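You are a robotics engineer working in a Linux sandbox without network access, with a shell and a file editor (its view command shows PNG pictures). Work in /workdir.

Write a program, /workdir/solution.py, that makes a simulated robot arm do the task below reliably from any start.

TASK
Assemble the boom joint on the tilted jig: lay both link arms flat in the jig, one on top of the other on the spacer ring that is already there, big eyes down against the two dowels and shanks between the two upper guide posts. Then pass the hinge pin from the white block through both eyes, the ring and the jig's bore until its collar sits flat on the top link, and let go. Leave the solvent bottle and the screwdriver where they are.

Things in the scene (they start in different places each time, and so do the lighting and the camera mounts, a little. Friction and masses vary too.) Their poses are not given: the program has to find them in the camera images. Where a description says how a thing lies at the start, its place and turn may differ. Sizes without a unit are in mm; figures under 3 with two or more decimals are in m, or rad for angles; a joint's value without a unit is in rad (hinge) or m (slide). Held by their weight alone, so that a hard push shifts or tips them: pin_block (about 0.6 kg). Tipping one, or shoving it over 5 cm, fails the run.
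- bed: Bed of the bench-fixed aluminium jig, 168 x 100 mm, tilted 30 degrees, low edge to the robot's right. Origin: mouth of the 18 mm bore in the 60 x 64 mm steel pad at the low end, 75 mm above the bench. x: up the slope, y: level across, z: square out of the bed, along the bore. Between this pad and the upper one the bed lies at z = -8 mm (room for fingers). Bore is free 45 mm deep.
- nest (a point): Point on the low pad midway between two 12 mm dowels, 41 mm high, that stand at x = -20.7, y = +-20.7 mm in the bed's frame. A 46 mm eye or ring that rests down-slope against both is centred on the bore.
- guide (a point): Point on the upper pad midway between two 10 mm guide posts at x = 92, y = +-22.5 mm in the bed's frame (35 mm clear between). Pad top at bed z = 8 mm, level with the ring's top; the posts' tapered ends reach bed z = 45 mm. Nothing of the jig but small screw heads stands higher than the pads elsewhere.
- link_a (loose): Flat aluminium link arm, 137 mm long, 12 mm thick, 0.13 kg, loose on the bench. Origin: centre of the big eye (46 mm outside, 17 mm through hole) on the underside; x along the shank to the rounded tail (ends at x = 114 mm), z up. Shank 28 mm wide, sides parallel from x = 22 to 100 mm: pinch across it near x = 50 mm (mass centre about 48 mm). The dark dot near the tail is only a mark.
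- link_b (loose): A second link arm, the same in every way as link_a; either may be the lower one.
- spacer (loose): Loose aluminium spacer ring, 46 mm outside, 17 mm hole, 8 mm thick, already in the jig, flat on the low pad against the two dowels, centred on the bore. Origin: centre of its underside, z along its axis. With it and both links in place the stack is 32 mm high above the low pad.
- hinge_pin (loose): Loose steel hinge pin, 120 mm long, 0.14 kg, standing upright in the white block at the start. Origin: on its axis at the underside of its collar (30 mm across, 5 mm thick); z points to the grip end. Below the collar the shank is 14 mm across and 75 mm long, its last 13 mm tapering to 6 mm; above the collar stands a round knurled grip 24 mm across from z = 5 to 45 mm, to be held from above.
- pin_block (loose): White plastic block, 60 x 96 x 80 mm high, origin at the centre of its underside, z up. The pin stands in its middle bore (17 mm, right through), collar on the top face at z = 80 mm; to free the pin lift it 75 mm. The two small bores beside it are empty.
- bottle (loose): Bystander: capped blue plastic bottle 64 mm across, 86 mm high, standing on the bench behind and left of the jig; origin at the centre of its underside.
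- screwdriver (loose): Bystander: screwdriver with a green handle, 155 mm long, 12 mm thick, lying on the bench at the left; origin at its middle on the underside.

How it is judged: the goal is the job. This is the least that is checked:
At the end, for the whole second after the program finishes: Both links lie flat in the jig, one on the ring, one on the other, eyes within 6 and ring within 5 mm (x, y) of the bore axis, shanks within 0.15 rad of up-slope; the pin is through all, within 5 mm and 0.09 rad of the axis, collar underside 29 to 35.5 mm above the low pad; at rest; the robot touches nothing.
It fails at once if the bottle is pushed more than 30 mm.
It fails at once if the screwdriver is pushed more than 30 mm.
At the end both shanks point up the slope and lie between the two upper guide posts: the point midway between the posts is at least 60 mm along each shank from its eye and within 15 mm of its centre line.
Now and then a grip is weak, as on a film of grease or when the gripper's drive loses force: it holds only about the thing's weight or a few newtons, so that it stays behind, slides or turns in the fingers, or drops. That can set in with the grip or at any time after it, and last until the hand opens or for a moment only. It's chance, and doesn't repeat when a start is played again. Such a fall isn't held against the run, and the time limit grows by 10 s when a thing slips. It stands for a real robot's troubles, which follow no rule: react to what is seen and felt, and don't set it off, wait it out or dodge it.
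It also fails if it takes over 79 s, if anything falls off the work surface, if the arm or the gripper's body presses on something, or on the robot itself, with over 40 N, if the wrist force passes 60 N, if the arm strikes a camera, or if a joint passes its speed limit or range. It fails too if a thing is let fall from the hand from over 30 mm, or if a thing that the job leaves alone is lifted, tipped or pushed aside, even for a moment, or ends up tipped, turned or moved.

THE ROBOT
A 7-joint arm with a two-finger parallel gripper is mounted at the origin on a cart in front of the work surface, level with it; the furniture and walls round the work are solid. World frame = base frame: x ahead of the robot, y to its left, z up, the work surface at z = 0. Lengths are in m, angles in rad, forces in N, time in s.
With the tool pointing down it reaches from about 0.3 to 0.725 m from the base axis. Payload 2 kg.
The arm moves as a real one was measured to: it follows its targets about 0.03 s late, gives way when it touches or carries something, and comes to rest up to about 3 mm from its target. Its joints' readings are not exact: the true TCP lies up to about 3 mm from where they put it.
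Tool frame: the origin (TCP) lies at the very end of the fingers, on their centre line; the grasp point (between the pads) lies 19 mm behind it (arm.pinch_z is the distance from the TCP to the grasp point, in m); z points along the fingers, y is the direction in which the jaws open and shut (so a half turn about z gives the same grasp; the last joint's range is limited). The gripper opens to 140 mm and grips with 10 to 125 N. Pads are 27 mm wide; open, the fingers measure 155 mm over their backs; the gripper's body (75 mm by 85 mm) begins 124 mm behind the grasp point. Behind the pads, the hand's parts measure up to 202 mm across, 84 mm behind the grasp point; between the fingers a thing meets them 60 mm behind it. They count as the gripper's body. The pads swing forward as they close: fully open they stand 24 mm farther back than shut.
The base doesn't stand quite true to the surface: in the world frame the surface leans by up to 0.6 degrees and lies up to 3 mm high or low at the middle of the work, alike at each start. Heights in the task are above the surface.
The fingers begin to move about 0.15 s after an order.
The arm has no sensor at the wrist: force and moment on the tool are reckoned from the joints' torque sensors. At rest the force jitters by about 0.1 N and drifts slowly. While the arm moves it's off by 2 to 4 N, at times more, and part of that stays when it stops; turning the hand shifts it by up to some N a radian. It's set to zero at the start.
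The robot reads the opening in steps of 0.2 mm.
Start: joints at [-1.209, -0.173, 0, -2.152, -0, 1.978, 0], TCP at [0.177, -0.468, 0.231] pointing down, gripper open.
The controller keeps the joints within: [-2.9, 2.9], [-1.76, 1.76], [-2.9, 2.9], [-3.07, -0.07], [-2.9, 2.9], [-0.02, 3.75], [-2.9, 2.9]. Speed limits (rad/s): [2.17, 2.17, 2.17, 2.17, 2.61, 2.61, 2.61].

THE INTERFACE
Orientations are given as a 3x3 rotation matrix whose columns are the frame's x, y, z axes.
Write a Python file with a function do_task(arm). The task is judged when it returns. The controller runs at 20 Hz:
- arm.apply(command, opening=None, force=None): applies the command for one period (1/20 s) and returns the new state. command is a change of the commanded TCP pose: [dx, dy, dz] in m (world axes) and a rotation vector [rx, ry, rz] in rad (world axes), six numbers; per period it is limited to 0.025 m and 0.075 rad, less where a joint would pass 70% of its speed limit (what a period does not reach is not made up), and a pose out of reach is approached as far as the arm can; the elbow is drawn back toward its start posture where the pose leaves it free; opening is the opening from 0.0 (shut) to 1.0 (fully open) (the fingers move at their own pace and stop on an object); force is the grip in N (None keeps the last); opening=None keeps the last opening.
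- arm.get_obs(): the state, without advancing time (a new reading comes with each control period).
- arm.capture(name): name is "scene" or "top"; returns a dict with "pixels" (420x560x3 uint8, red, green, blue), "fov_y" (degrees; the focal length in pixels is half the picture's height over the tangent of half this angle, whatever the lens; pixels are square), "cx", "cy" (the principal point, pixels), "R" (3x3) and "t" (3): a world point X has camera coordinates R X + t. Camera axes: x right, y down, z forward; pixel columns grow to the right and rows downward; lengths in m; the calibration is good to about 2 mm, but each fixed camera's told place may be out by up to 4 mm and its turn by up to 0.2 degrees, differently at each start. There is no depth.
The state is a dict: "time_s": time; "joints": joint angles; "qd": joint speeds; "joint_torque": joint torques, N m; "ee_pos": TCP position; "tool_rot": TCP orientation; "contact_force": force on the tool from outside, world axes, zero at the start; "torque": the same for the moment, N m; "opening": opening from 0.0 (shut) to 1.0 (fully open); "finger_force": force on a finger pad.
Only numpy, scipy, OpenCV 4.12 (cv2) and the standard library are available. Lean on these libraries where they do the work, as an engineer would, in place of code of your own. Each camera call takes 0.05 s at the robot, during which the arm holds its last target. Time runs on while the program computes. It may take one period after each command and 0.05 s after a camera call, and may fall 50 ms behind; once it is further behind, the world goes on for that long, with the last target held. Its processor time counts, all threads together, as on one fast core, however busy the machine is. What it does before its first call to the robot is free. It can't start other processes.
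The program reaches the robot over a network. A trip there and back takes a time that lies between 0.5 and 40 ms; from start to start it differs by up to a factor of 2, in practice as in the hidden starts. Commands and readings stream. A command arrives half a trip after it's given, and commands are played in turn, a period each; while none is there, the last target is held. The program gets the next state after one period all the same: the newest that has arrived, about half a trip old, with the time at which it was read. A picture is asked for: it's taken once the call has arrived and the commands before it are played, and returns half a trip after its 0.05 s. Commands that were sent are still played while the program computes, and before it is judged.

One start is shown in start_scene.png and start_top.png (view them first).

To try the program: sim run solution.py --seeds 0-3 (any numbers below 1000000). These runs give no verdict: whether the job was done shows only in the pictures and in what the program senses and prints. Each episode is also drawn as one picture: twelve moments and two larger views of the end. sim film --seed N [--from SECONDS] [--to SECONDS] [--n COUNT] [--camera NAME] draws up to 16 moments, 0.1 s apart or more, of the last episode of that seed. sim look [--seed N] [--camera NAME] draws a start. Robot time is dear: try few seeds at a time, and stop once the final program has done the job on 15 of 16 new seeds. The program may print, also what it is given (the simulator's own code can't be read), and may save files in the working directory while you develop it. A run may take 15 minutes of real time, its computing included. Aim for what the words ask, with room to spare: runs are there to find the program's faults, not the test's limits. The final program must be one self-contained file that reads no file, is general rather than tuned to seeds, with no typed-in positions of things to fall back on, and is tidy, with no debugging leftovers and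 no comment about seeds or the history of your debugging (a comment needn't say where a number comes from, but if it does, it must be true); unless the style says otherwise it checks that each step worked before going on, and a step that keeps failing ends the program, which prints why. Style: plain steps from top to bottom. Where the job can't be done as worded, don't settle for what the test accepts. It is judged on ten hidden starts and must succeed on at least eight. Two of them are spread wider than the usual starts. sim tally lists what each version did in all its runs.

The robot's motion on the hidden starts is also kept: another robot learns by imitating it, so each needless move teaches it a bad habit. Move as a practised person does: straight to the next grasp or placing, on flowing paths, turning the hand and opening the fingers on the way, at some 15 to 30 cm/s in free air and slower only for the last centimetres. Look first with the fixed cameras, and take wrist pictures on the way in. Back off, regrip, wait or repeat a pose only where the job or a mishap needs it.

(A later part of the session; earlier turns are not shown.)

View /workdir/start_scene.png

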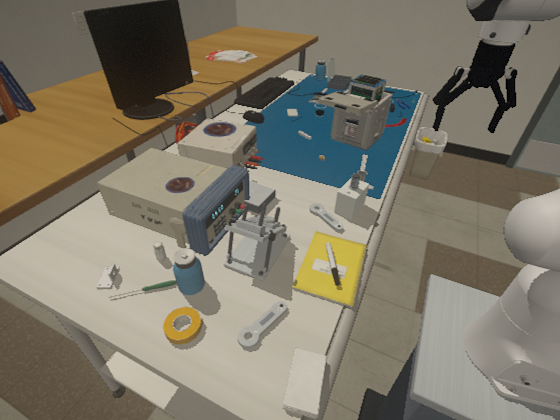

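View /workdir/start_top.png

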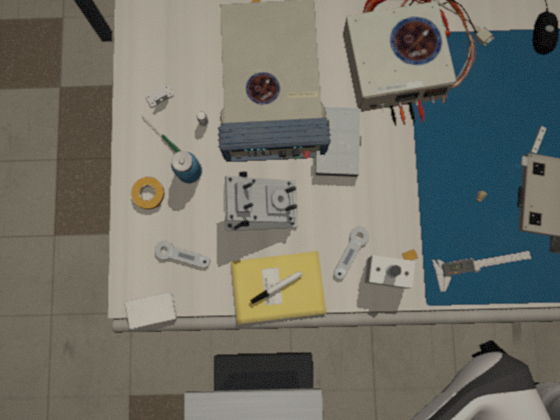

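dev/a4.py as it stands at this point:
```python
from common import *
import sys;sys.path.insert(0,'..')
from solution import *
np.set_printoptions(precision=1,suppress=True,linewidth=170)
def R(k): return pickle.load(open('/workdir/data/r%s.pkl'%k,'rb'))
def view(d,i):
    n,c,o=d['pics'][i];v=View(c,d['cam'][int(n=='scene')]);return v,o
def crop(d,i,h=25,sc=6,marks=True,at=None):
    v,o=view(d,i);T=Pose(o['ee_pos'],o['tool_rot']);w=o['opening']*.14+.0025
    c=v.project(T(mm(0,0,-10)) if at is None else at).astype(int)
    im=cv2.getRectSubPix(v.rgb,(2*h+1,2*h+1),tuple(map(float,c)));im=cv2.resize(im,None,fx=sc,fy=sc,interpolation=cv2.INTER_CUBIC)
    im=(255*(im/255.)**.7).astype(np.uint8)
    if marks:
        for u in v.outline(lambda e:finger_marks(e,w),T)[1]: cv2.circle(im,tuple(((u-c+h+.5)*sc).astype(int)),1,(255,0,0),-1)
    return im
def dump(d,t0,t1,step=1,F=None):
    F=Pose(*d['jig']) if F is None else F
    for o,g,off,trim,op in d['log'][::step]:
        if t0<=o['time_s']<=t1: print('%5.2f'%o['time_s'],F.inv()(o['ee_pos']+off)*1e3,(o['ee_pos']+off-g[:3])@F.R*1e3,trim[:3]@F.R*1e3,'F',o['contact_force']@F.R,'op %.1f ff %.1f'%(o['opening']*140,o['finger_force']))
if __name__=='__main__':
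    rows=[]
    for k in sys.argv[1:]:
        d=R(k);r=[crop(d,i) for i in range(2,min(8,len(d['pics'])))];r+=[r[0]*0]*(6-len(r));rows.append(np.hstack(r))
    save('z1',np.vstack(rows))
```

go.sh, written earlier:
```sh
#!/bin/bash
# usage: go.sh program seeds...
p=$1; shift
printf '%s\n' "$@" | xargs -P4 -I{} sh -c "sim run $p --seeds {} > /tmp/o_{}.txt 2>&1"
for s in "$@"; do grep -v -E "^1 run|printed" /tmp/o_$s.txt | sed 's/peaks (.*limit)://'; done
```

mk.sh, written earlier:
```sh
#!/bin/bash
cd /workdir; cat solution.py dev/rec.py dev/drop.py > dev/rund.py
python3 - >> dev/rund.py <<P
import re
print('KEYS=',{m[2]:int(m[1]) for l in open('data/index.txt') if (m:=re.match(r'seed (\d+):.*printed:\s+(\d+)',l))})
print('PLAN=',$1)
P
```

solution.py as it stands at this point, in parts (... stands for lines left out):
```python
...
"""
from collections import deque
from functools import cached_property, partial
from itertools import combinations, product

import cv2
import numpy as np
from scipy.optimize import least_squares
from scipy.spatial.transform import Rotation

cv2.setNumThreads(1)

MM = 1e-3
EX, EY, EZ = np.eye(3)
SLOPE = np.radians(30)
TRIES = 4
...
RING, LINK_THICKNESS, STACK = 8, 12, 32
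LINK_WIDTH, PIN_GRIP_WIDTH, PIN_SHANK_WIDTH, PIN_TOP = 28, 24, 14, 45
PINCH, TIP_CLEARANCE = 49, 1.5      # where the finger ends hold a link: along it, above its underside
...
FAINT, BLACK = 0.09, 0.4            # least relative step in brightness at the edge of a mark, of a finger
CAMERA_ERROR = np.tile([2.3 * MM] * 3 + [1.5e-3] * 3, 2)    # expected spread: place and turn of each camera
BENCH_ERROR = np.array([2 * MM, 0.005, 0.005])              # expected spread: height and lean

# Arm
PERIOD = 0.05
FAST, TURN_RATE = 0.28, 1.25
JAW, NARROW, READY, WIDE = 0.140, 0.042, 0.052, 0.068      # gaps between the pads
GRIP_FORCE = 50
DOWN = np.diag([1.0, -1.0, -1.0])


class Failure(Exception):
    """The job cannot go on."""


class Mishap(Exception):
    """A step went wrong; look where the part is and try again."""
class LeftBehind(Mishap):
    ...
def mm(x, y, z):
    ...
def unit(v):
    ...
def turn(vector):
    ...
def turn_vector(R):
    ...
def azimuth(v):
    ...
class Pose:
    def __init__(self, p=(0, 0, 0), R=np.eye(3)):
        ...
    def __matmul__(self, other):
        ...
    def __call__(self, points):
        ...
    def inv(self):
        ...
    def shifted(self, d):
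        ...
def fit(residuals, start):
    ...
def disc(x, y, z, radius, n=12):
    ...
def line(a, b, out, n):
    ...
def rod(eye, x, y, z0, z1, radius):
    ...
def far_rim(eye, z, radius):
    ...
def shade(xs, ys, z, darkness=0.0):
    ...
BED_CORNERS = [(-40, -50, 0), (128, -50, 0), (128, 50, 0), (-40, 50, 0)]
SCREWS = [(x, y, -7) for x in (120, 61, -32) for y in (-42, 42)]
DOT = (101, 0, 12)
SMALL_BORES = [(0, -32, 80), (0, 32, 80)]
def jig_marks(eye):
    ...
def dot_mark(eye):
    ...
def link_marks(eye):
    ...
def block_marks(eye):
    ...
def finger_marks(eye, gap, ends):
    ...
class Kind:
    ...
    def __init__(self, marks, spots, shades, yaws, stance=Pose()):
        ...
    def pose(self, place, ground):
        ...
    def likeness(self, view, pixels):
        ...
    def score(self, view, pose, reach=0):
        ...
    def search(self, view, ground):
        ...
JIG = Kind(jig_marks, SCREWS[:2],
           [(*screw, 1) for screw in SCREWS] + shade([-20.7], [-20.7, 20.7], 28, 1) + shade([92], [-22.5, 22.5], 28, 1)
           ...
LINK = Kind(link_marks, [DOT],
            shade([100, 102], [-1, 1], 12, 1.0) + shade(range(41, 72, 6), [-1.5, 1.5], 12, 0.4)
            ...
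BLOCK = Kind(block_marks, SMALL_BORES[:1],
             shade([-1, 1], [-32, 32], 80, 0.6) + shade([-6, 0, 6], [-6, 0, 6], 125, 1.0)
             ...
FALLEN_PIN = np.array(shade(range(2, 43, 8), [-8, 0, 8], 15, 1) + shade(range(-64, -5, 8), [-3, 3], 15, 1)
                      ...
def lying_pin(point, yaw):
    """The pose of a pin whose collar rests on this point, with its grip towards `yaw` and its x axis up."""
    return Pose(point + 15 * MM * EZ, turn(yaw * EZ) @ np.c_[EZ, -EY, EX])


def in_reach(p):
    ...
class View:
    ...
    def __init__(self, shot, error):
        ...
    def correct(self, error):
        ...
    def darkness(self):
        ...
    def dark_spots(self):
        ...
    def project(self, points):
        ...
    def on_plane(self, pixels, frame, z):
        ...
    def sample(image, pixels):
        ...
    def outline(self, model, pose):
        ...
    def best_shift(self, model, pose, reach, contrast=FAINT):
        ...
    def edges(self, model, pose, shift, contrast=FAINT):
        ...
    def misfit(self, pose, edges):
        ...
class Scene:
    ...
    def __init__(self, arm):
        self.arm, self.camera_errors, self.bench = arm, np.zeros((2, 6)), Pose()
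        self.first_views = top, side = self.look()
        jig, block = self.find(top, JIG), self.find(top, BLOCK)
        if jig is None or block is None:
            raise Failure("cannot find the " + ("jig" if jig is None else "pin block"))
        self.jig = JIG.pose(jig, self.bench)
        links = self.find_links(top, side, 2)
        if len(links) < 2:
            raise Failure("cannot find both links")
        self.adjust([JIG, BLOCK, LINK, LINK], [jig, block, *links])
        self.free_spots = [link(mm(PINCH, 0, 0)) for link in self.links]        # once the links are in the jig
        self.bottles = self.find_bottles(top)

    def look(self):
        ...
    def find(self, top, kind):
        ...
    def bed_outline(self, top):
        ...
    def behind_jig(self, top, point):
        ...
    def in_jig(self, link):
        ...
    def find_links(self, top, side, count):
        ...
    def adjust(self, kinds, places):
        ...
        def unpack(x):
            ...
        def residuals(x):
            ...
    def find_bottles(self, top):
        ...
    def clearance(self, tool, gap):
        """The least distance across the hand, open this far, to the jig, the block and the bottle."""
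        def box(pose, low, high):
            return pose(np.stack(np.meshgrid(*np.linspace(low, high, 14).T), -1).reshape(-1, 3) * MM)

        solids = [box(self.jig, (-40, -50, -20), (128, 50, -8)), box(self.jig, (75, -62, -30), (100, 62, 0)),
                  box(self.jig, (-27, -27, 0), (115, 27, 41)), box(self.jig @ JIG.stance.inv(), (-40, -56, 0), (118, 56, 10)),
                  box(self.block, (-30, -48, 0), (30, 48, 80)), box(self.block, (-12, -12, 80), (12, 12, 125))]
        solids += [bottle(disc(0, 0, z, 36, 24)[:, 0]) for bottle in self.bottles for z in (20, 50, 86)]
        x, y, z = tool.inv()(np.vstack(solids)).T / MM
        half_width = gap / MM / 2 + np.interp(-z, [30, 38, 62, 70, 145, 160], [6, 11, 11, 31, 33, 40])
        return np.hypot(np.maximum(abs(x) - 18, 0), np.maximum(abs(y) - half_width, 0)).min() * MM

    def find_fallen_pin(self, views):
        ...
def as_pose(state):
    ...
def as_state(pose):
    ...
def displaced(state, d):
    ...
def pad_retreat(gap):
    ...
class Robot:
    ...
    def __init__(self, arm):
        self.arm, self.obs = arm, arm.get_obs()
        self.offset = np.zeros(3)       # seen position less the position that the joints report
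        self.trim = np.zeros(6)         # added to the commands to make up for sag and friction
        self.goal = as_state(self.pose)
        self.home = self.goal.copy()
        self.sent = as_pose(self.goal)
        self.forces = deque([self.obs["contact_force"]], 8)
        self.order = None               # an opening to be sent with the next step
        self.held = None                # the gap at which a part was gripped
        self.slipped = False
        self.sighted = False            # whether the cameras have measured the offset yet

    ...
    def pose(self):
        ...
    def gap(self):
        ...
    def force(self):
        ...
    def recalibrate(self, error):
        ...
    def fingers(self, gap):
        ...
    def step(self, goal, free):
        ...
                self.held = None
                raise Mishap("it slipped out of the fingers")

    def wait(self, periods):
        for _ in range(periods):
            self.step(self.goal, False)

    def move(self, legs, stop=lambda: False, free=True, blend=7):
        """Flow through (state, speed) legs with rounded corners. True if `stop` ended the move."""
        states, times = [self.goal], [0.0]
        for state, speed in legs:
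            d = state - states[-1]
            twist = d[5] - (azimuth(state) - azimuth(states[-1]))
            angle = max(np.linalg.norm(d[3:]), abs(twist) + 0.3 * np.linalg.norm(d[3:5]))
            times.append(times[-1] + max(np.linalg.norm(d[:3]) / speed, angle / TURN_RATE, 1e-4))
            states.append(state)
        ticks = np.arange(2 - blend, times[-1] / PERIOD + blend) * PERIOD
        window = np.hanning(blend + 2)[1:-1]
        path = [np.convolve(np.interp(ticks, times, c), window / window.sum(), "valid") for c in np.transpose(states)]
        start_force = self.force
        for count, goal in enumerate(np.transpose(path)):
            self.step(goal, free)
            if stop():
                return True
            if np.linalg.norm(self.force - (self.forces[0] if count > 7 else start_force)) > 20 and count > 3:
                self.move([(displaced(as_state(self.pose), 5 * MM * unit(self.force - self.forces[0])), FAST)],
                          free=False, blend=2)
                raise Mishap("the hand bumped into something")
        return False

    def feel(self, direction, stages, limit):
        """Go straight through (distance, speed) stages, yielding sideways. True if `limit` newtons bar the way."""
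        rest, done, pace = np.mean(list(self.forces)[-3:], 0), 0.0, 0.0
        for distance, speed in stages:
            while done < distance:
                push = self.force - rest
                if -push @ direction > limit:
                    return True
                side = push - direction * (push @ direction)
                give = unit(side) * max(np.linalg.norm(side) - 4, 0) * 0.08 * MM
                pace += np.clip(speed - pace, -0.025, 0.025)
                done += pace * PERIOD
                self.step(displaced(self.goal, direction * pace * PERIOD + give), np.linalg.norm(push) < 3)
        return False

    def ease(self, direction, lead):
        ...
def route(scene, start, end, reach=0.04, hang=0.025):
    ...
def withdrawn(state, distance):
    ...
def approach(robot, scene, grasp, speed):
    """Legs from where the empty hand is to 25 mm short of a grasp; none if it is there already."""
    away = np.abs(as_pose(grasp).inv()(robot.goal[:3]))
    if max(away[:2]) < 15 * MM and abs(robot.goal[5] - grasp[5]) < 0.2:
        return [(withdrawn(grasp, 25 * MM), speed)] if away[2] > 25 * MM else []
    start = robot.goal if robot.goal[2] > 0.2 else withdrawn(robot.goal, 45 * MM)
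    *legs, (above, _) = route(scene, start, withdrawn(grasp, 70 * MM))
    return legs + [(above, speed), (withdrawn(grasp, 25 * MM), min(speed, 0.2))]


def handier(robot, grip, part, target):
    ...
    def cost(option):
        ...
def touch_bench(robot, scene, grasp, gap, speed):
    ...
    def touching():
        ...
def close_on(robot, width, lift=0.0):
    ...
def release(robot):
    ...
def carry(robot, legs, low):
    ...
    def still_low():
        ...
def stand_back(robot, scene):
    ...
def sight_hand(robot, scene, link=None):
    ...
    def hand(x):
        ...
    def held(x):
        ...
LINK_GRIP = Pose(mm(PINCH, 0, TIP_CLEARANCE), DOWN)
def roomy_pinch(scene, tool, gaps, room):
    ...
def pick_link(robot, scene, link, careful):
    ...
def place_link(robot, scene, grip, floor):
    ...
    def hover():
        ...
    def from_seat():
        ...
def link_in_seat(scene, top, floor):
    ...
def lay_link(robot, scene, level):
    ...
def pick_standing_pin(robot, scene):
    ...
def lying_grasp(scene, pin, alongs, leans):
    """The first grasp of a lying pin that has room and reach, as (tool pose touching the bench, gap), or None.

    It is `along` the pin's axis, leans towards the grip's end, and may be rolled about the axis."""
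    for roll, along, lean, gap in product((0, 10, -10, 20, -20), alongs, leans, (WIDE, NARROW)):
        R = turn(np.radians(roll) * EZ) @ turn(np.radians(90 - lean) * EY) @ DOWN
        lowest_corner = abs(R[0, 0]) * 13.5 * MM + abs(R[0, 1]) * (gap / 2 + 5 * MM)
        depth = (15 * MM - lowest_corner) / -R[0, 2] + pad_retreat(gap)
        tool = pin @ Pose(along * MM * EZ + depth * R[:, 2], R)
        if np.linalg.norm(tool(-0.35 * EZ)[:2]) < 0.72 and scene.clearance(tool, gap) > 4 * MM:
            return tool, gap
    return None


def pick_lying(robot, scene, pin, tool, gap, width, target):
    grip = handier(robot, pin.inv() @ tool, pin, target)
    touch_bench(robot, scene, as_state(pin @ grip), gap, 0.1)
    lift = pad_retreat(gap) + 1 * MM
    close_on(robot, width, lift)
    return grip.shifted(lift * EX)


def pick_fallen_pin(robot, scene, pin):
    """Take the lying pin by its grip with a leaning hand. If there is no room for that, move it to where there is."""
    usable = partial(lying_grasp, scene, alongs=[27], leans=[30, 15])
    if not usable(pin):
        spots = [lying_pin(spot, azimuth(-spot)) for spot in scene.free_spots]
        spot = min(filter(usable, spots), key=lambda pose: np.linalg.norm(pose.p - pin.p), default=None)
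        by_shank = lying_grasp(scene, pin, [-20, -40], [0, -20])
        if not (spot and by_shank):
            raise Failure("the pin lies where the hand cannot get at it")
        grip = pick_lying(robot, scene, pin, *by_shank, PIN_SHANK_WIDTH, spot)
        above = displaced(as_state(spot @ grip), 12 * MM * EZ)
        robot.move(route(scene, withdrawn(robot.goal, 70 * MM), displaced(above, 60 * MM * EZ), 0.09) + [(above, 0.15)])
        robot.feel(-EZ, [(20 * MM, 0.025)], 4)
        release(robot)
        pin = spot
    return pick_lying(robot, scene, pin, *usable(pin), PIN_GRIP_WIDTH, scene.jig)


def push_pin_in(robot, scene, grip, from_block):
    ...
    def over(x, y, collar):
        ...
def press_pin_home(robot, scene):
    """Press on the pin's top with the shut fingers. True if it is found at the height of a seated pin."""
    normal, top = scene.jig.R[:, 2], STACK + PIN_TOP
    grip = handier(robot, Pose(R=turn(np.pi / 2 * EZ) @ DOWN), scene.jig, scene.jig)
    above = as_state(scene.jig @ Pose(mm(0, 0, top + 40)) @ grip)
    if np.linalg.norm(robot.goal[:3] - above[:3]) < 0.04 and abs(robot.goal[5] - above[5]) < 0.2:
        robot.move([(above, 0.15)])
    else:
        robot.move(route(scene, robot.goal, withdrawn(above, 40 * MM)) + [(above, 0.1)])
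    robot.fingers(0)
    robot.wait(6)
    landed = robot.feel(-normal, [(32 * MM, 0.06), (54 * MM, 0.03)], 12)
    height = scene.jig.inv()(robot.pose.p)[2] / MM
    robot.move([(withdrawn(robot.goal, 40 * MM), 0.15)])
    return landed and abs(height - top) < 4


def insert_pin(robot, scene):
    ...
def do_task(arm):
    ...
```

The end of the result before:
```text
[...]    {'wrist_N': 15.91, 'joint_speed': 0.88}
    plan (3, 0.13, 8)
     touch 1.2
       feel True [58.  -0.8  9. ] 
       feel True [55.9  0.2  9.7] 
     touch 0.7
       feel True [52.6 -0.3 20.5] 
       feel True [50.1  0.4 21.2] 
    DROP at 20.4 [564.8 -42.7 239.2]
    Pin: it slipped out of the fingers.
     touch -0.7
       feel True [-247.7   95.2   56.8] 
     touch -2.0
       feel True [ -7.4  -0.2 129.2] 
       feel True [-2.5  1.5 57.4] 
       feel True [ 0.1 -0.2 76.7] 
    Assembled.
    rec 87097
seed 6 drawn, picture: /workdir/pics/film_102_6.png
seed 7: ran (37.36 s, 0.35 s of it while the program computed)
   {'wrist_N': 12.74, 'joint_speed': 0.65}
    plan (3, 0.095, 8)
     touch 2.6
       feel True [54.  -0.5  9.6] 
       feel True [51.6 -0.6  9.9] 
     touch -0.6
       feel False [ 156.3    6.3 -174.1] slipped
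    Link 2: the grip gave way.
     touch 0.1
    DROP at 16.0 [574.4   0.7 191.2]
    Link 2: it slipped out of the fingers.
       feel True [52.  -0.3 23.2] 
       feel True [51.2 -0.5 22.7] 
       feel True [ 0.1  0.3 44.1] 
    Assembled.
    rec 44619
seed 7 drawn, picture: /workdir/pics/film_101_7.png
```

```bash
cd /workdir; python3 - <<'E'
s=open('solution.py').read()
def rep(a,b):
    global s
    assert s.count(a)==1,a
    s=s.replace(a,b)
rep("as (tool pose touching the bench, gap), or None.","as (tool pose touching the bench, gap, width), or None.")
rep("""    for roll, along, lean, gap in product((0, 10, -10, 20, -20), alongs, leans, (WIDE, NARROW)):
""","""    for roll, spare, along, lean in product((0, 10, -10, 18, -18, 26, -26), (26, 16), alongs, leans):
        width = PIN_GRIP_WIDTH if along > 0 else PIN_SHANK_WIDTH
        gap = (width + spare) * MM
""")
rep("return tool, gap\n","return tool, gap, width\n")
rep("by_shank = lying_grasp(scene, pin, [-20, -40], [0, -20])","anyhow = lying_grasp(scene, pin, [27, -20], [0, -20])")
rep("(spot and by_shank)","(spot and anyhow)");rep("*by_shank, PIN_SHANK_WIDTH, spot","*anyhow, spot");rep("*usable(pin), PIN_GRIP_WIDTH, scene.jig","*usable(pin), scene.jig")
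rep("< 0.72 and scene","< 0.73 and scene")
open('solution.py','w').write(s)
E
cd dev; python3 -c "
from a4 import *
d=R('87097');lim=np.array([2.17]*4+[2.61]*3)
for o,g,*_ in d['log']:
    if abs(o['qd']/lim).max()>.62: print(o['time_s'],o['qd']/lim,o['joints'],g)
dump(d,37.5,43,3)
"; cd ..;  dev/mk.sh "{4:(3,.2,8),5:(3,.24,8),8:(3,.1,8),9:(3,.15,8)}"; dev/go.sh dev/rund.py 4 5 8 9 | grep -v -E "WEAK|sight"
```

```text
31.4333 [ 0.  -0.6 -0.  -0.8  0.   0.5  0. ] [-0.5  0.1  0.  -2.3 -0.   2.6  0. ] [ 0.5 -0.2  0.1 -0.1 -0.2 -0.4]
31.4833 [ 0.  -0.5  0.  -0.9 -0.   0.7  0. ] [-0.5  0.   0.  -2.4 -0.   2.6  0. ] [ 0.5 -0.2  0.1 -0.1 -0.2 -0.4]
31.5333 [ 0.  -0.4  0.  -0.8 -0.   0.7  0. ] [-0.5 -0.   0.  -2.5 -0.   2.7  0. ] [ 0.5 -0.2  0.1 -0.1 -0.3 -0.4]
31.5833 [ 0.  -0.3  0.  -0.8  0.   0.8  0. ] [-0.5 -0.   0.  -2.6 -0.   2.8  0. ] [ 0.5 -0.2  0.1 -0.2 -0.3 -0.4]
31.6333 [-0.  -0.3 -0.  -0.7 -0.   0.7  0. ] [-0.5 -0.1  0.  -2.7 -0.   2.9  0. ] [ 0.4 -0.2  0.1 -0.2 -0.4 -0.4]
31.6833 [-0.  -0.3 -0.  -0.6 -0.   0.7  0. ] [-0.5 -0.1  0.  -2.8 -0.   3.   0. ] [ 0.4 -0.2  0.1 -0.2 -0.4 -0.4]
37.53 [ -2.1  -1.8 131.9] [-1.1 -1.8 -4.7] [ 7.9  8.7 -0.8] F [-4.5  6.8  2.2] op 21.1 ff 50.8
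37.68 [  0.8   0.1 137.5] [1.5 0.1 4.1] [ 7.2  9.4 -0. ] F [-4.6  5.4  5.1] op 21.1 ff 50.8
37.83 [ -0.8   1.8 126.5] [-0.2  1.8  3.6] [ 6.9  9.1 -0.2] F [-5.8  4.4  1.8] op 21.1 ff 50.8
37.98 [ -0.1   1.9 113.5] [0.6 1.9 1.1] [ 6.9  8.7 -0.1] F [-5.5  5.   3.8] op 21.1 ff 50.7
38.13 [ -0.4   2.3 105.4] [0.3 2.3 3.5] [ 6.7  8.1 -0. ] F [-4.3  7.1  2.6] op 21.1 ff 50.6
38.28 [-0.8  2.1 94. ] [-0.1  2.1  2.6] [6.7 7.4 0. ] F [-5.9  8.1  3.6] op 21.1 ff 50.6
38.43 [-1.1  2.1 83.9] [-0.4  2.1  3. ] [6.7 6.8 0.1] F [-3.7  9.1  6.1] op 21.1 ff 50.6
38.58 [-1.2  1.9 74. ] [-0.5  1.9  3.6] [6.8 6.6 0.1] F [-5.   9.   5.2] op 21.1 ff 50.5
38.73 [-1.3  1.8 63.8] [-0.7  1.8  4. ] [6.8 6.6 0.1] F [-7.2  6.9  5.9] op 21.1 ff 50.5
38.88 [-2.7  1.4 57.7] [-2.   1.4  3.1] [6.8 6.6 0.1] F [-3.7  9.9  7.3] op 21.1 ff 50.6
39.03 [-2.5  1.5 57.5] [-1.8  1.5  7.4] [6.8 6.6 0.1] F [-3.1 10.7 12. ] op 21.1 ff 50.8
39.18 [-2.6  1.5 57.8] [-2.   1.5  1.4] [6.8 6.6 0.1] F [-3.3 10.7  7.8] op 21.1 ff 50.6
39.33 [-2.6  1.6 57.9] [-1.9  1.6  1.5] [6.8 6.6 0.1] F [-3.4 11.1  6. ] op 21.1 ff 50.5
39.48 [-0.2 -3.  57.1] [ 0.5 -3.   0.7] [6.8 6.6 0.1] F [-2.5  6.7  4.9] op 50.7 ff 0.0
39.63 [-0.3 -2.4 57.3] [-3.4 -2.4 -1.3] [ 6.7  7.9 -0.3] F [-5.9  8.8  5.4] op 52.0 ff 0.0
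39.78 [10.  -2.4 62.1] [-8.8 -2.4 -5.5] [ 6.8  8.4 -0.3] F [-7.1  3.9  2.7] op 52.0 ff 0.0
39.93 [32.9 -1.7 76.4] [-3.3 -1.7 -1.3] [ 6.8  8.9 -0.3] F [-2.9  5.6  5.9] op 52.0 ff 0.0
40.08 [43.9 -0.1 82.5] [ 1.5 -0.1  1.2] [ 6.6  9.2 -0.5] F [-2.9  5.4  5.1] op 52.0 ff 0.0
40.23 [41.5  0.8 82. ] [-2.3  0.8 -1.5] [ 5.9  9.  -1.3] F [-3.9  6.4  3.7] op 52.0 ff 0.0
40.38 [45.6 -1.9 87.6] [-3.2 -1.9 -9.1] [ 6.4  8.9 -1.4] F [-4.   6.5  0.1] op 52.0 ff 0.0
40.53 [ 50.4  -0.2 105. ] [ 4.  -0.2 -0.7] [ 6.3  9.2 -1.3] F [-2.3  6.4  5.5] op 52.0 ff 0.0
40.68 [ 39.8   0.7 112.1] [-1.4  0.7  0.6] [ 6.1  9.1 -1.6] F [-5.5  5.3  5.4] op 52.0 ff 0.0
40.83 [ 34.4   0.  114. ] [-1.6 -0.  -3.2] [ 6.5  9.1 -1.5] F [-3.1  7.6 -0.2] op 52.0 ff 0.0
40.98 [ 30.8   0.2 122. ] [ 0.1  0.2 -1. ] [ 6.8  9.1 -1.3] F [-2.7  4.9  3.4] op 52.0 ff 0.0
41.13 [ 25.1   1.9 127.9] [-0.4  1.9 -0.9] [ 6.9  9.  -1.4] F [-1.8  6.2  2.1] op 52.0 ff 0.0
41.28 [ 20.1   1.2 132.2] [-0.2  1.2 -2.3] [ 7.1  8.7 -1.3] F [-1.9  8.1  1.7] op 52.0 ff 0.0
41.43 [ 14.9   1.4 138.2] [-0.2  1.4 -2.2] [ 7.4  8.5 -1.2] F [-0.5  8.   1.4] op 52.0 ff 0.0
41.58 [ 10.1   1.6 143.7] [ 0.2  1.6 -2.4] [ 7.6  8.3 -1.1] F [0.1 7.1 2. ] op 52.0 ff 0.0
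41.73 [  5.1   1.3 148.8] [ 0.4  1.3 -3. ] [ 7.8  8.1 -0.9] F [0.7 5.4 1.6] op 52.0 ff 0.0
41.88 [ -0.7   1.3 153.2] [-1.4  1.3  1. ] [ 8.   7.8 -0.7] F [-1.3  6.8  2.4] op 52.0 ff 0.0
42.03 [ -2.8   0.7 146.1] [-2.8  0.7  5.8] [ 8.6  7.6 -0.8] F [-2.4  6.5  1.2] op 52.0 ff 0.0
42.18 [  3.3  -2.9 128.9] [ 3.3 -2.9  3.2] [ 8.7  7.8 -0.8] F [1.5 4.8 2.1] op 52.0 ff 0.0
42.33 [  1.4  -0.7 117.3] [ 1.4 -0.7 -0.4] [ 7.8  8.5 -0.7] F [0.  4.7 0.5] op 52.0 ff 0.0
42.48 [ -0.6  -0.9 116.7] [-0.6 -0.9 -0.3] [7.6 8.9 0.2] F [-0.2  5.   0.9] op 52.0 ff 0.0
42.63 [  2.3   0.2 118.8] [2.3 0.2 1.8] [7.6 8.9 0.2] F [0.7 4.3 2.8] op 46.1 ff 0.0
42.78 [  1.    0.7 117.8] [1.  0.7 2. ] [7.6 8.9 0.2] F [-0.6  4.1  1.6] op 8.9 ff 0.0
42.93 [  0.8   0.2 112.4] [0.8 0.2 5.1] [ 7.2  8.6 -0. ] F [-0.1  5.2  4.1] op 0.0 ff 0.0
seed 4: ran (38.38 s, 0.28 s of it while the program computed)
   {'wrist_N': 16.24, 'joint_speed': 0.84}
    plan (3, 0.2, 8)
     touch 0.9
       feel True [55.4 -1.  17.1] slipped
       feel True [53.3  0.1 17.4] slipped
     touch 1.0
       feel True [55.  -0.5 22.1] 
       feel True [52.9 -0.5 22.1] 
    DROP at 20.1 [533.5  84.8 272.5]
    Pin: it slipped out of the fingers.
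     touch 0.4
       feel True [ -5.8  -0.9 137.2] 
       feel True [ 3.4  0.7 64.9] 
       feel True [ 0.7 -0.4 76.8] 
    Assembled.
    rec 04114
seed 4 drawn, picture: /workdir/pics/film_104_4.png
seed 5: ran (26.72 s, 0.36 s of it while the program computed)
   {'wrist_N': 8.11, 'joint_speed': 0.61}
    plan (3, 0.24, 8)
     touch 1.3
       feel True [53.2 -0.4  9.3] 
       feel True [49.8  0.4  9.7] 
     touch 0.6
       feel True [57.3 -0.2 21.6] 
       feel True [53.3  0.3 21.9] 
    DROP at 22.0 [ 459.3 -237.9  232.4]
    Pin: it slipped out of the fingers.
    Stopped: the pin lies where the hand cannot get at it.
    rec 65071
seed 5 drawn, picture: /workdir/pics/film_105_5.png
seed 8: ran (32.52 s, 0.26 s of it while the program computed)
   {'wrist_N': 16.49, 'joint_speed': 0.6}
    plan (3, 0.1, 8)
     touch 1.4
       feel True [54.9 -1.   9. ] 
       feel True [53.3 -0.2  9.8] 
     touch 0.5
       feel True [56.1 -0.6 21.2] 
       feel True [53.7 -0.1 21.8] 
    DROP at 22.7 [582.9  -8.8 200.8]
    Pin: it slipped out of the fingers.
       feel True [ 0.4 -0.3 76.4] slipped
    Assembled.
    rec 07702
seed 8 drawn, picture: /workdir/pics/film_103_8.png
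seed 9: ran (48.92 s, 0.31 s of it while the program computed)
   {'wrist_N': 14.37, 'joint_speed': 0.77}
    plan (3, 0.15, 8)
     touch 2.3
       feel True [54.1 -0.8  8.8] 
       feel True [51.6  0.3  9.6] 
     touch 0.6
       feel True [51.8 -0.6 21.5] 
       feel True [49.9  0.4 21.9] 
    DROP at 20.0 [ 571.2 -105.7  260.6]
    Pin: it slipped out of the fingers.
     touch -0.7
       feel True [-177.8  143.3   15.2] 
     touch -8.0
       feel True [ -9.1  -0.1 115.2] 
       feel True [ -2.3   0.5 114.6] 
       feel True [-13.9   0.4 114.6] 
       feel True [ -8.3   6.9 115.1] 
       feel True [ -8.2  -5.3 114.4] 
       feel True [  3.5   0.5 114.4] 
       feel True [-20.8  -0.4 114.4] 
       feel True [ -8.4  12.3 114.2] 
       feel True [ -8.1 -11.7 114. ] 
    Stopped: the pin does not find the holes.
    rec 12272
seed 9 drawn, picture: /workdir/pics/film_106_9.png
```

```bash
cd /workdir; sim film --seed 9 --from 25.5 --to 38 --n 12; cd dev; python3 -c "
from a4 import *
d=R('12272');dump(d,30,36,3,Pose());print([Pose(*l)(mm(49,0,0)) *1e3 for l in d['links']])"
```

```text
picture: /workdir/pics/part_3_9.png
30.04 [ 505.5 -226.9  115.4] [2.  0.3 1.3] [13.5  7.7 -4.2] F [ 0.1 -0.8 -3.7] op 21.3 ff 51.1
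30.19 [ 494.6 -228.2  107.5] [2.1 0.3 1.2] [13.5  7.7 -4.1] F [ 1.6  0.6 -0.7] op 21.3 ff 51.1
30.34 [ 483.5 -229.5   99.9] [2.  0.2 1.4] [13.6  7.7 -4.1] F [-0.3  0.5 -4.1] op 21.3 ff 51.1
30.49 [ 472.6 -230.8   92.1] [2.  0.2 1.3] [13.6  7.7 -4. ] F [ 0.4 -0.3 -4.1] op 21.3 ff 51.1
30.64 [ 461.7 -232.1   84.4] [2.  0.2 1.4] [13.6  7.7 -4. ] F [-0.6  0.9 -0.5] op 21.3 ff 51.1
30.79 [ 450.9 -233.3   76.6] [1.3 0.1 2.5] [13.7  7.7 -4. ] F [ 1.4  1.6 -1.2] op 21.3 ff 51.1
30.94 [ 442.3 -234.6   65.5] [-3.2 -0.7  8.3] [14.   7.8 -4. ] F [-0.4  1.7 -2.9] op 21.3 ff 51.1
31.09 [ 441.8 -233.8   43.4] [-3.7  0.1  8.6] [14.8  7.9 -4.1] F [-1.3 -0.2 -2.5] op 21.3 ff 51.1
31.24 [ 444.1 -233.9   19.2] [-1.4 -0.   2.2] [15.3  7.9 -4.1] F [-0.6  2.8 -5.2] op 21.3 ff 51.1
31.39 [ 444.5 -234.8   10.3] [-0.9 -0.9 -2.6] [15.8  8.1 -3.4] F [-2.8  0.2 -3.2] op 21.3 ff 51.1
31.54 [ 446.1 -234.4   11.8] [ 0.7 -0.5  2.7] [16.   8.6 -2.5] F [-2.9  0.8 -0.8] op 21.3 ff 51.1
31.69 [ 444.5 -233.     8.5] [-1.   0.9  3.1] [16.1  8.5 -2.8] F [-1.1  1.8 -3.2] op 21.3 ff 51.1
31.84 [ 444.9 -233.8    3.3] [-0.6  0.   1.7] [16.6  8.1 -3.3] F [-1.5  0.4 -3.5] op 21.3 ff 51.1
31.99 [ 445.4 -233.8   -0.6] [-0.   0.1  1.5] [16.9  8.1 -3.4] F [-0.9  1.2 -1.6] op 21.3 ff 51.5
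32.14 [ 446.3 -234.2   -0.9] [ 0.9 -0.3  4.9] [16.8  8.1 -3.7] F [-1.9  2.7  8.1] op 21.3 ff 56.1
32.29 [ 446.4 -234.1   -0.9] [ 0.9 -0.3  4.9] [16.8  8.1 -3.7] F [-3.7  3.1 10.1] op 21.3 ff 56.7
32.44 [ 448.7 -230.9   -2.7] [3.3 3.  3.2] [16.8  8.1 -3.7] F [0.8 2.6 0.2] op 49.6 ff 0.1
32.59 [ 449.2 -230.8   -2.9] [ 3.7  3.1 -0.2] [15.7  7.  -4.5] F [-0.2  5.5  3.6] op 52.0 ff 2.5
32.74 [ 445.8 -236.1   -1.3] [ 0.3 -2.2 -1.2] [15.7  7.  -4.5] F [-1.5  0.2 -1.2] op 45.9 ff 0.0
32.89 [ 446.5 -235.7   -0.4] [ 1.  -1.8 -0.3] [15.7  7.  -4.5] F [ 0.8 -0.4 -1.4] op 21.5 ff 49.9
33.04 [ 446.8 -234.8   -0.5] [ 1.3 -0.9 -1.6] [15.3  7.2 -4.4] F [ 0.5  0.3 -0.7] op 21.5 ff 50.0
33.19 [ 445.5 -234.7    2.6] [-0.  -0.8 -9.6] [14.8  7.7 -4.1] F [ 1.2 -1.4 -6.1] op 21.5 ff 49.8
33.34 [ 446.7 -234.6   21.6] [ 1.2 -0.7 -9.1] [14.8  7.8 -4. ] F [-0.7  2.2 -4.6] op 21.5 ff 49.8
33.49 [ 446.1 -234.3   45.7] [  0.6  -0.4 -14.1] [14.6  7.9 -4. ] F [ 0.8  2.1 -4.8] op 21.5 ff 49.8
33.64 [ 447.  -234.7   82.6] [  1.4  -0.9 -17.8] [14.4  8.  -4. ] F [-0.4  1.5 -5.9] op 21.5 ff 49.8
33.79 [ 447.5 -234.   127.1] [-3.  -2.1 -7.5] [14.2  8.2 -4. ] F [-2.4 -0.5 -0.4] op 21.5 ff 49.8
33.94 [ 457.  -229.3  151.1] [-5.6 -2.4 -6.2] [14.5  8.4 -4.2] F [-1.  -0.3 -1.7] op 21.5 ff 49.8
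34.09 [ 472.5 -221.1  168.2] [ -3.3   0.3 -10. ] [14.5  8.3 -4.1] F [-0.4  0.7 -4.9] op 21.5 ff 49.8
34.24 [ 485.  -217.9  190.8] [-3.9 -1.9 -8.5] [14.2  8.  -3.9] F [ 0.1  1.3 -3.5] op 21.5 ff 49.8
34.39 [ 497.  -211.6  212.6] [-5.1 -1.1 -7.4] [14.1  8.  -3.8] F [-2.2  3.3 -1.6] op 21.5 ff 49.8
34.54 [ 509.9 -205.8  231.1] [-5.4 -0.6 -2.3] [14.2  7.8 -3.8] F [-2.   3.6 -4.1] op 21.5 ff 49.8
34.69 [ 523.  -200.9  235.4] [-5.4 -1.2  0.4] [14.3  7.7 -4. ] F [-2.4  2.3 -2.7] op 21.5 ff 49.8
34.84 [ 536.7 -195.5  232. ] [-4.9 -1.2 -3. ] [14.4  7.5 -3.8] F [-2.8  3.  -6.7] op 21.5 ff 49.8
34.99 [ 549.7 -190.3  233.8] [-5.1 -1.4 -1.2] [14.4  7.4 -3.4] F [-3.7  1.5 -3.9] op 21.5 ff 49.8
35.14 [ 562.7 -184.8  233.9] [-5.2 -1.3 -1.1] [14.5  7.3 -3.3] F [-6.4  1.  -4.1] op 21.5 ff 49.8
35.29 [ 576.2 -179.6  233.2] [-4.9 -1.5 -1.5] [14.5  7.3 -3.1] F [-4.7  3.  -3.7] op 21.5 ff 49.8
35.44 [ 588.  -173.8  231.3] [-2.4 -1.4  3.7] [14.6  7.2 -2.9] F [-4.3  1.4 -2.7] op 21.5 ff 49.8
35.59 [ 591.8 -167.1  217.7] [-0.4 -1.6  3.7] [14.6  7.1 -2.9] F [-4.9  2.1 -2.9] op 21.5 ff 49.8
35.74 [ 592.6 -163.   207.5] [ 0.4 -0.3 -1.6] [14.6  7.1 -2.7] F [-5.2  1.9 -5.2] op 21.5 ff 49.8
35.89 [ 593.  -162.9  209.3] [ 0.7 -1.3  2.2] [14.2  7.1 -1.5] F [-5.6  1.7 -3.8] op 21.5 ff 49.8
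[]
```

```bash
cd /workdir; python3 - <<'E'
s=open('solution.py').read()
def rep(a,b):
    global s
    assert s.count(a)==1,a
    s=s.replace(a,b)
rep("GRIP_FORCE = 50\n","""GRIP_FORCE = 50
JOINT_SPEEDS = np.array([2.17] * 4 + [2.61] * 3)
ARM_LINKS = [(0, 0.333, 0), (0, 0, -1), (0, 0.316, 1), (0.0825, 0, 1), (-0.0825, 0.384, -1), (0, 0, 1), (0.088, 0, 1)]
""")
rep("(0, 0, 1), (0.088, 0, 1)]\n","(0, 0, 1), (0.088, 0, 1)]\n")
rep("ARM_LINKS = [","# Modified Denavit-Hartenberg rows: (a, d, alpha in quarter turns)\nARM_LINKS = [")
rep("    def move(self",'''    def joint_load(self, a, b):
        """The greatest share of its speed limit that a joint needs to take the tool from a to b in one period."""
        frame, columns = Pose(), []
        for (length, rise, quarters), q in zip(ARM_LINKS, self.obs["joints"]):
            frame = frame @ Pose(length * EX, turn(quarters * np.pi / 2 * EX)) @ Pose(rise * EZ, turn(q * EZ))
            columns.append(np.r_[np.cross(frame.R[:, 2], self.obs["ee_pos"] - frame.p), frame.R[:, 2]])
        twist = np.r_[b[:3] - a[:3], turn_vector(as_pose(b).R @ as_pose(a).R.T)] / PERIOD
        return np.abs(np.linalg.pinv(np.transpose(columns)) @ twist / JOINT_SPEEDS).max()

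    def move(self''')
a=s.index("        start_force = self.force");b=s.index("    def feel(")
s=s[:a]+'''        last = len(path[0]) - 1
        at = make_interp_spline(np.arange(last + 1), np.transpose(path), k=1)
        progress, pace, recent = 0.0, 1.0, deque([self.force], 8)
        while progress < last:
            load = max(self.joint_load(at(min(progress + k, last)), at(min(progress + k + 1, last))) for k in (0, 2))
            pace = min(pace + 0.1, 0.58 / max(load, 0.58))
            progress = min(progress + pace, last)
            self.step(at(progress), free)
            if stop():
                return True
            recent.append(self.force)
            bump = recent[-1] - recent[0]
            if np.linalg.norm(bump) > 20 and free:
                self.move([(displaced(as_state(self.pose), 5 * MM * unit(bump)), FAST)], free=False, blend=2)
                raise Mishap("the hand bumped into something")
        return False

'''+s[b:]
rep("ticks = np.arange(2 - blend,","ticks = np.arange(1 - blend,")
rep("from scipy.optimize","from scipy.interpolate import make_interp_spline\nfrom scipy.optimize")
rep("self.forces = deque([self.obs[\"contact_force\"]], 8)","self.forces = deque([self.obs[\"contact_force\"]], 3)")
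rep("np.mean(list(self.forces)[-3:], 0)","np.mean(self.forces, 0)")
rep("abs(robot.goal[5] - grasp[5]) < 0.2:","np.linalg.norm(robot.goal[3:] - grasp[3:]) < 0.1:")
rep("abs(robot.goal[5] - above[5]) < 0.2:","np.linalg.norm(robot.goal[3:] - above[3:]) < 0.1:")
rep('''    """The pose of a pin whose collar rests on this point, with its grip towards `yaw` and its x axis up."""
    return Pose(point + 15 * MM * EZ, turn(yaw * EZ) @ np.c_[EZ, -EY, EX])''','''    """The pose of a pin with its collar on this point and its grip towards `yaw`; the shank's end rests on the bench."""
    return Pose(point + 15 * MM * EZ, turn(yaw * EZ) @ turn(-np.arctan(8 / 62) * EY) @ np.c_[EZ, -EY, EX])''')
a=s.index("        R = turn(np.radians(roll) * EZ)");b=s.index("        if np.linalg.norm(tool(-0.35")
s=s[:a]+'''        R = pin.R @ turn(np.radians(roll) * EZ) @ turn(np.radians(90 - lean) * EY) @ DOWN
        axis_height = (15 + along * pin.R[2, 2]) * MM
        lowest_corner = abs(R[2, 0]) * 13.5 * MM + abs(R[2, 1]) * (gap / 2 + 5 * MM)
        depth = (axis_height - lowest_corner) / -R[2, 2] + pad_retreat(gap)
        tool = Pose(pin(along * MM * EZ) + depth * R[:, 2], R)
'''+s[b:]
rep("leans=[30, 15]","leans=[35, 20]");rep("[27, -20], [0, -20]","[27, -20], [7, -15]")
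rep("(0, 10, -10, 18, -18, 26, -26)","(0, 10, -10, 20, -20, 30, -30)")
rep("""        robot.feel(-EZ, [(20 * MM, 0.025)], 4)
""","""        robot.feel(-EZ, [(14 * MM, 0.025)], 4)
""")
open('solution.py','w').write(s)
E
cd dev; python3 -c "
from a4 import *
d=R('65071');sc=Scene.__new__(Scene);sc.jig=Pose(*d['jig']);sc.block=Pose(*d['block']);sc.bottles=[]
pin=lying_pin(mm(501,-33,0),np.arctan2(.93,-.36));print(lying_grasp(sc,pin,[27,-20],[7,-15]))"; cd ..;  dev/mk.sh "{4:(3,.2,8),5:(3,.24,8),6:(3,.13,8),9:(3,.15,8)}"; dev/go.sh dev/rund.py 4 5 6 9 | grep -v -E "WEAK|sight"
```

```text
None
seed 4: ran (34.11 s, 0.28 s of it while the program computed)
   {'wrist_N': 11.05, 'joint_speed': 0.7}
    plan (3, 0.2, 8)
     touch 0.9
       feel True [55.7 -0.6 11.7] 
       feel True [52.5 -0.2 10.9] 
     touch -0.3
       feel True [54.7 -0.5 21.7] 
       feel True [52.7 -0.5 22. ] 
    DROP at 20.5 [533.5  85.  272.3]
    Pin: it slipped out of the fingers.
     touch 0.6
       feel True [-4.7 -1.7 59.8] 
    Assembled.
    rec 04114
seed 4 drawn, picture: /workdir/pics/film_107_4.png
seed 5: ran (26.77 s, 0.36 s of it while the program computed)
   {'wrist_N': 8.11, 'joint_speed': 0.61}
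    plan (3, 0.24, 8)
     touch 1.3
       feel True [53.2 -0.4  9.3] 
       feel True [49.8  0.4  9.7] 
     touch 0.6
       feel True [57.3 -0.2 21.6] 
       feel True [53.3  0.3 21.9] 
    DROP at 22.0 [ 459.3 -237.9  232.4]
    Pin: it slipped out of the fingers.
    Stopped: the pin lies where the hand cannot get at it.
    rec 65071
seed 5 drawn, picture: /workdir/pics/film_110_5.png
seed 6: ran (40.55 s, 0.25 s of it while the program computed)
   {'wrist_N': 16.34, 'joint_speed': 0.6}
    plan (3, 0.13, 8)
     touch 1.2
       feel True [58.  -0.8  9. ] 
       feel True [55.9  0.2  9.7] 
     touch 0.7
       feel True [52.6 -0.3 20.5] 
       feel True [50.1  0.4 21.2] 
    DROP at 20.4 [564.8 -42.7 239.2]
    Pin: it slipped out of the fingers.
     touch -0.8
       feel False [-248.2   95.2   56.3] 
     touch -2.0
       feel True [-10.7   1.2  53.8] 
    Assembled.
    rec 87097
seed 6 drawn, picture: /workdir/pics/film_109_6.png
seed 9: ran (42.38 s, 0.61 s of it while the program computed)
   {'wrist_N': 15.79, 'joint_speed': 0.55}
    plan (3, 0.15, 8)
     touch 2.3
       feel True [53.8 -0.8  8.8] 
       feel True [51.4  0.2  9.6] 
     touch 0.5
       feel True [51.9 -0.7 21.5] 
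       feel True [50.   0.4 21.9] 
    DROP at 20.0 [ 571.2 -105.6  260.6]
    Pin: it slipped out of the fingers.
     touch 29.3
    Pin: the fingers missed it.
     touch 29.3
    Pin: the fingers missed it.
     touch 31.1
    Pin: the fingers missed it.
    Stopped: the pin is not in after 4 tries.
    rec 12272
seed 9 drawn, picture: /workdir/pics/film_108_9.png
```

```bash
cd /workdir; python3 - <<'E'
s=open('solution.py').read()
def rep(a,b):
    global s
    assert s.count(a)==1,a
    s=s.replace(a,b)
rep("np.hypot(np.maximum(abs(x) - 18, 0), np.maximum(abs(y) - half_width, 0)).min() * MM","np.linalg.norm(np.maximum([abs(x) - 18, abs(y) - half_width, z], 0), axis=0).min() * MM")
rep("np.vstack(solids)","np.vstack(solids + self.felt)")
rep("The least distance across the hand, open this far, to the jig, the block and the bottle.","The least distance from the hand, open this far, to the jig, the block, the bottle and what was felt.")
rep("        self.bottles = self","        self.felt = []      # points at which a finger met something unforeseen\n        self.bottles = self")
rep("""    touch_bench(robot, scene, as_state(pin @ grip), gap, 0.1)
""","""    if touch_bench(robot, scene, as_state(pin @ grip), gap, 0.1) > 10 * MM:
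        scene.felt.append(robot.pose([side * (gap / 2 + 6 * MM) * EY for side in (-1, 1)]))
        raise Mishap("a finger came down on something")
""")
open('solution.py','w').write(s)
E
dev/mk.sh "{5:(3,.24,8),9:(3,.15,8),12:(3,.085,2),13:(3,.2,1)}"; dev/go.sh dev/rund.py 5 9 12 13 | grep -v -E "sight"
```

```text
seed 5: ran (41.82 s, 0.33 s of it while the program computed)
   {'wrist_N': 12.03, 'joint_speed': 0.61}
    plan (3, 0.24, 8)
     touch 1.3
       feel True [55.7  0.1 15.2] slipped
       feel True [50.8  1.  15.4] slipped
     touch 1.2
       feel True [58.9 -0.1 20.8] 
       feel True [54.6  0.4 21.5] 
    DROP at 21.7 [ 459.5 -238.5  232.3]
    Pin: it slipped out of the fingers.
     touch 0.1
       feel False [-150.7   98.2   11.1] slipped
    Pin: the grip gave way.
     touch -0.0
       feel True [-10.5   1.2  51.3] 
    Assembled.
    rec 65071
    WEAK 4.23:22/26.8 4.28:12/27.2 4.33:11/27.4 28.59:22/22.6 28.64:11/23.3
seed 5 drawn, picture: /workdir/pics/film_112_5.png
seed 9: ran (34.63 s, 0.28 s of it while the program computed)
   {'wrist_N': 12.66, 'joint_speed': 0.51}
    plan (3, 0.15, 8)
     touch 2.3
       feel True [53.8 -0.8  8.8] 
       feel True [51.4  0.2  9.6] 
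     touch 0.5
    Link 2: the grip gave way.
     touch -0.1
    DROP at 13.7 [ 492.8 -207.8  122.7]
    Link 2: it slipped out of the fingers.
     roll 8 0.042 clear 7
     touch -0.2
       feel True [53.9 -0.9 24.9] 
       feel True [50.7 -0.6 24.2] 
       feel True [-0.7 -0.2 45.8] 
    Assembled.
    rec 12272
    WEAK 11.28:39/25.9 11.32:8/27.6 11.38:0/24.0 11.43:0/4.1
seed 9 drawn, picture: /workdir/pics/film_111_9.png
seed 12: ran (30.87 s, 0.27 s of it while the program computed)
   {'wrist_N': 16.92, 'joint_speed': 0.58}
    plan (3, 0.085, 2)
     touch 1.6
       feel True [53.2 -0.9  9.5] 
       feel True [50.6 -0.3  9.9] 
     touch -0.5
       feel True [54.1 -0.4 22.6] 
       feel True [51.4 -0.  22.5] 
    DROP at 21.8 [ 610.4 -121.4  186. ]
    Pin: it slipped out of the fingers.
       feel True [ 0.6 -0.4 76.9] slipped
    Assembled.
    rec 19851
seed 12 drawn, picture: /workdir/pics/film_113_12.png
seed 13: ran (26.61 s, 0.16 s of it while the program computed)
   {'wrist_N': 15.3, 'joint_speed': 0.66}
    plan (3, 0.2, 1)
     touch 1.1
       feel True [54.  -0.6  9.7] 
       feel True [51.3 -0.4  9.9] 
     touch 0.1
       feel True [54.  -0.4 20.8] 
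       feel True [52.2 -0.1 21.6] 
    DROP at 19.2 [548.  -22.7 269.6]
       feel True [ 0.4 -0.3 60.9] slipped
       feel True [ 0.2  0.1 76.9] slipped
    Assembled.
    rec 71340
seed 13 drawn, picture: /workdir/pics/film_114_13.png
```

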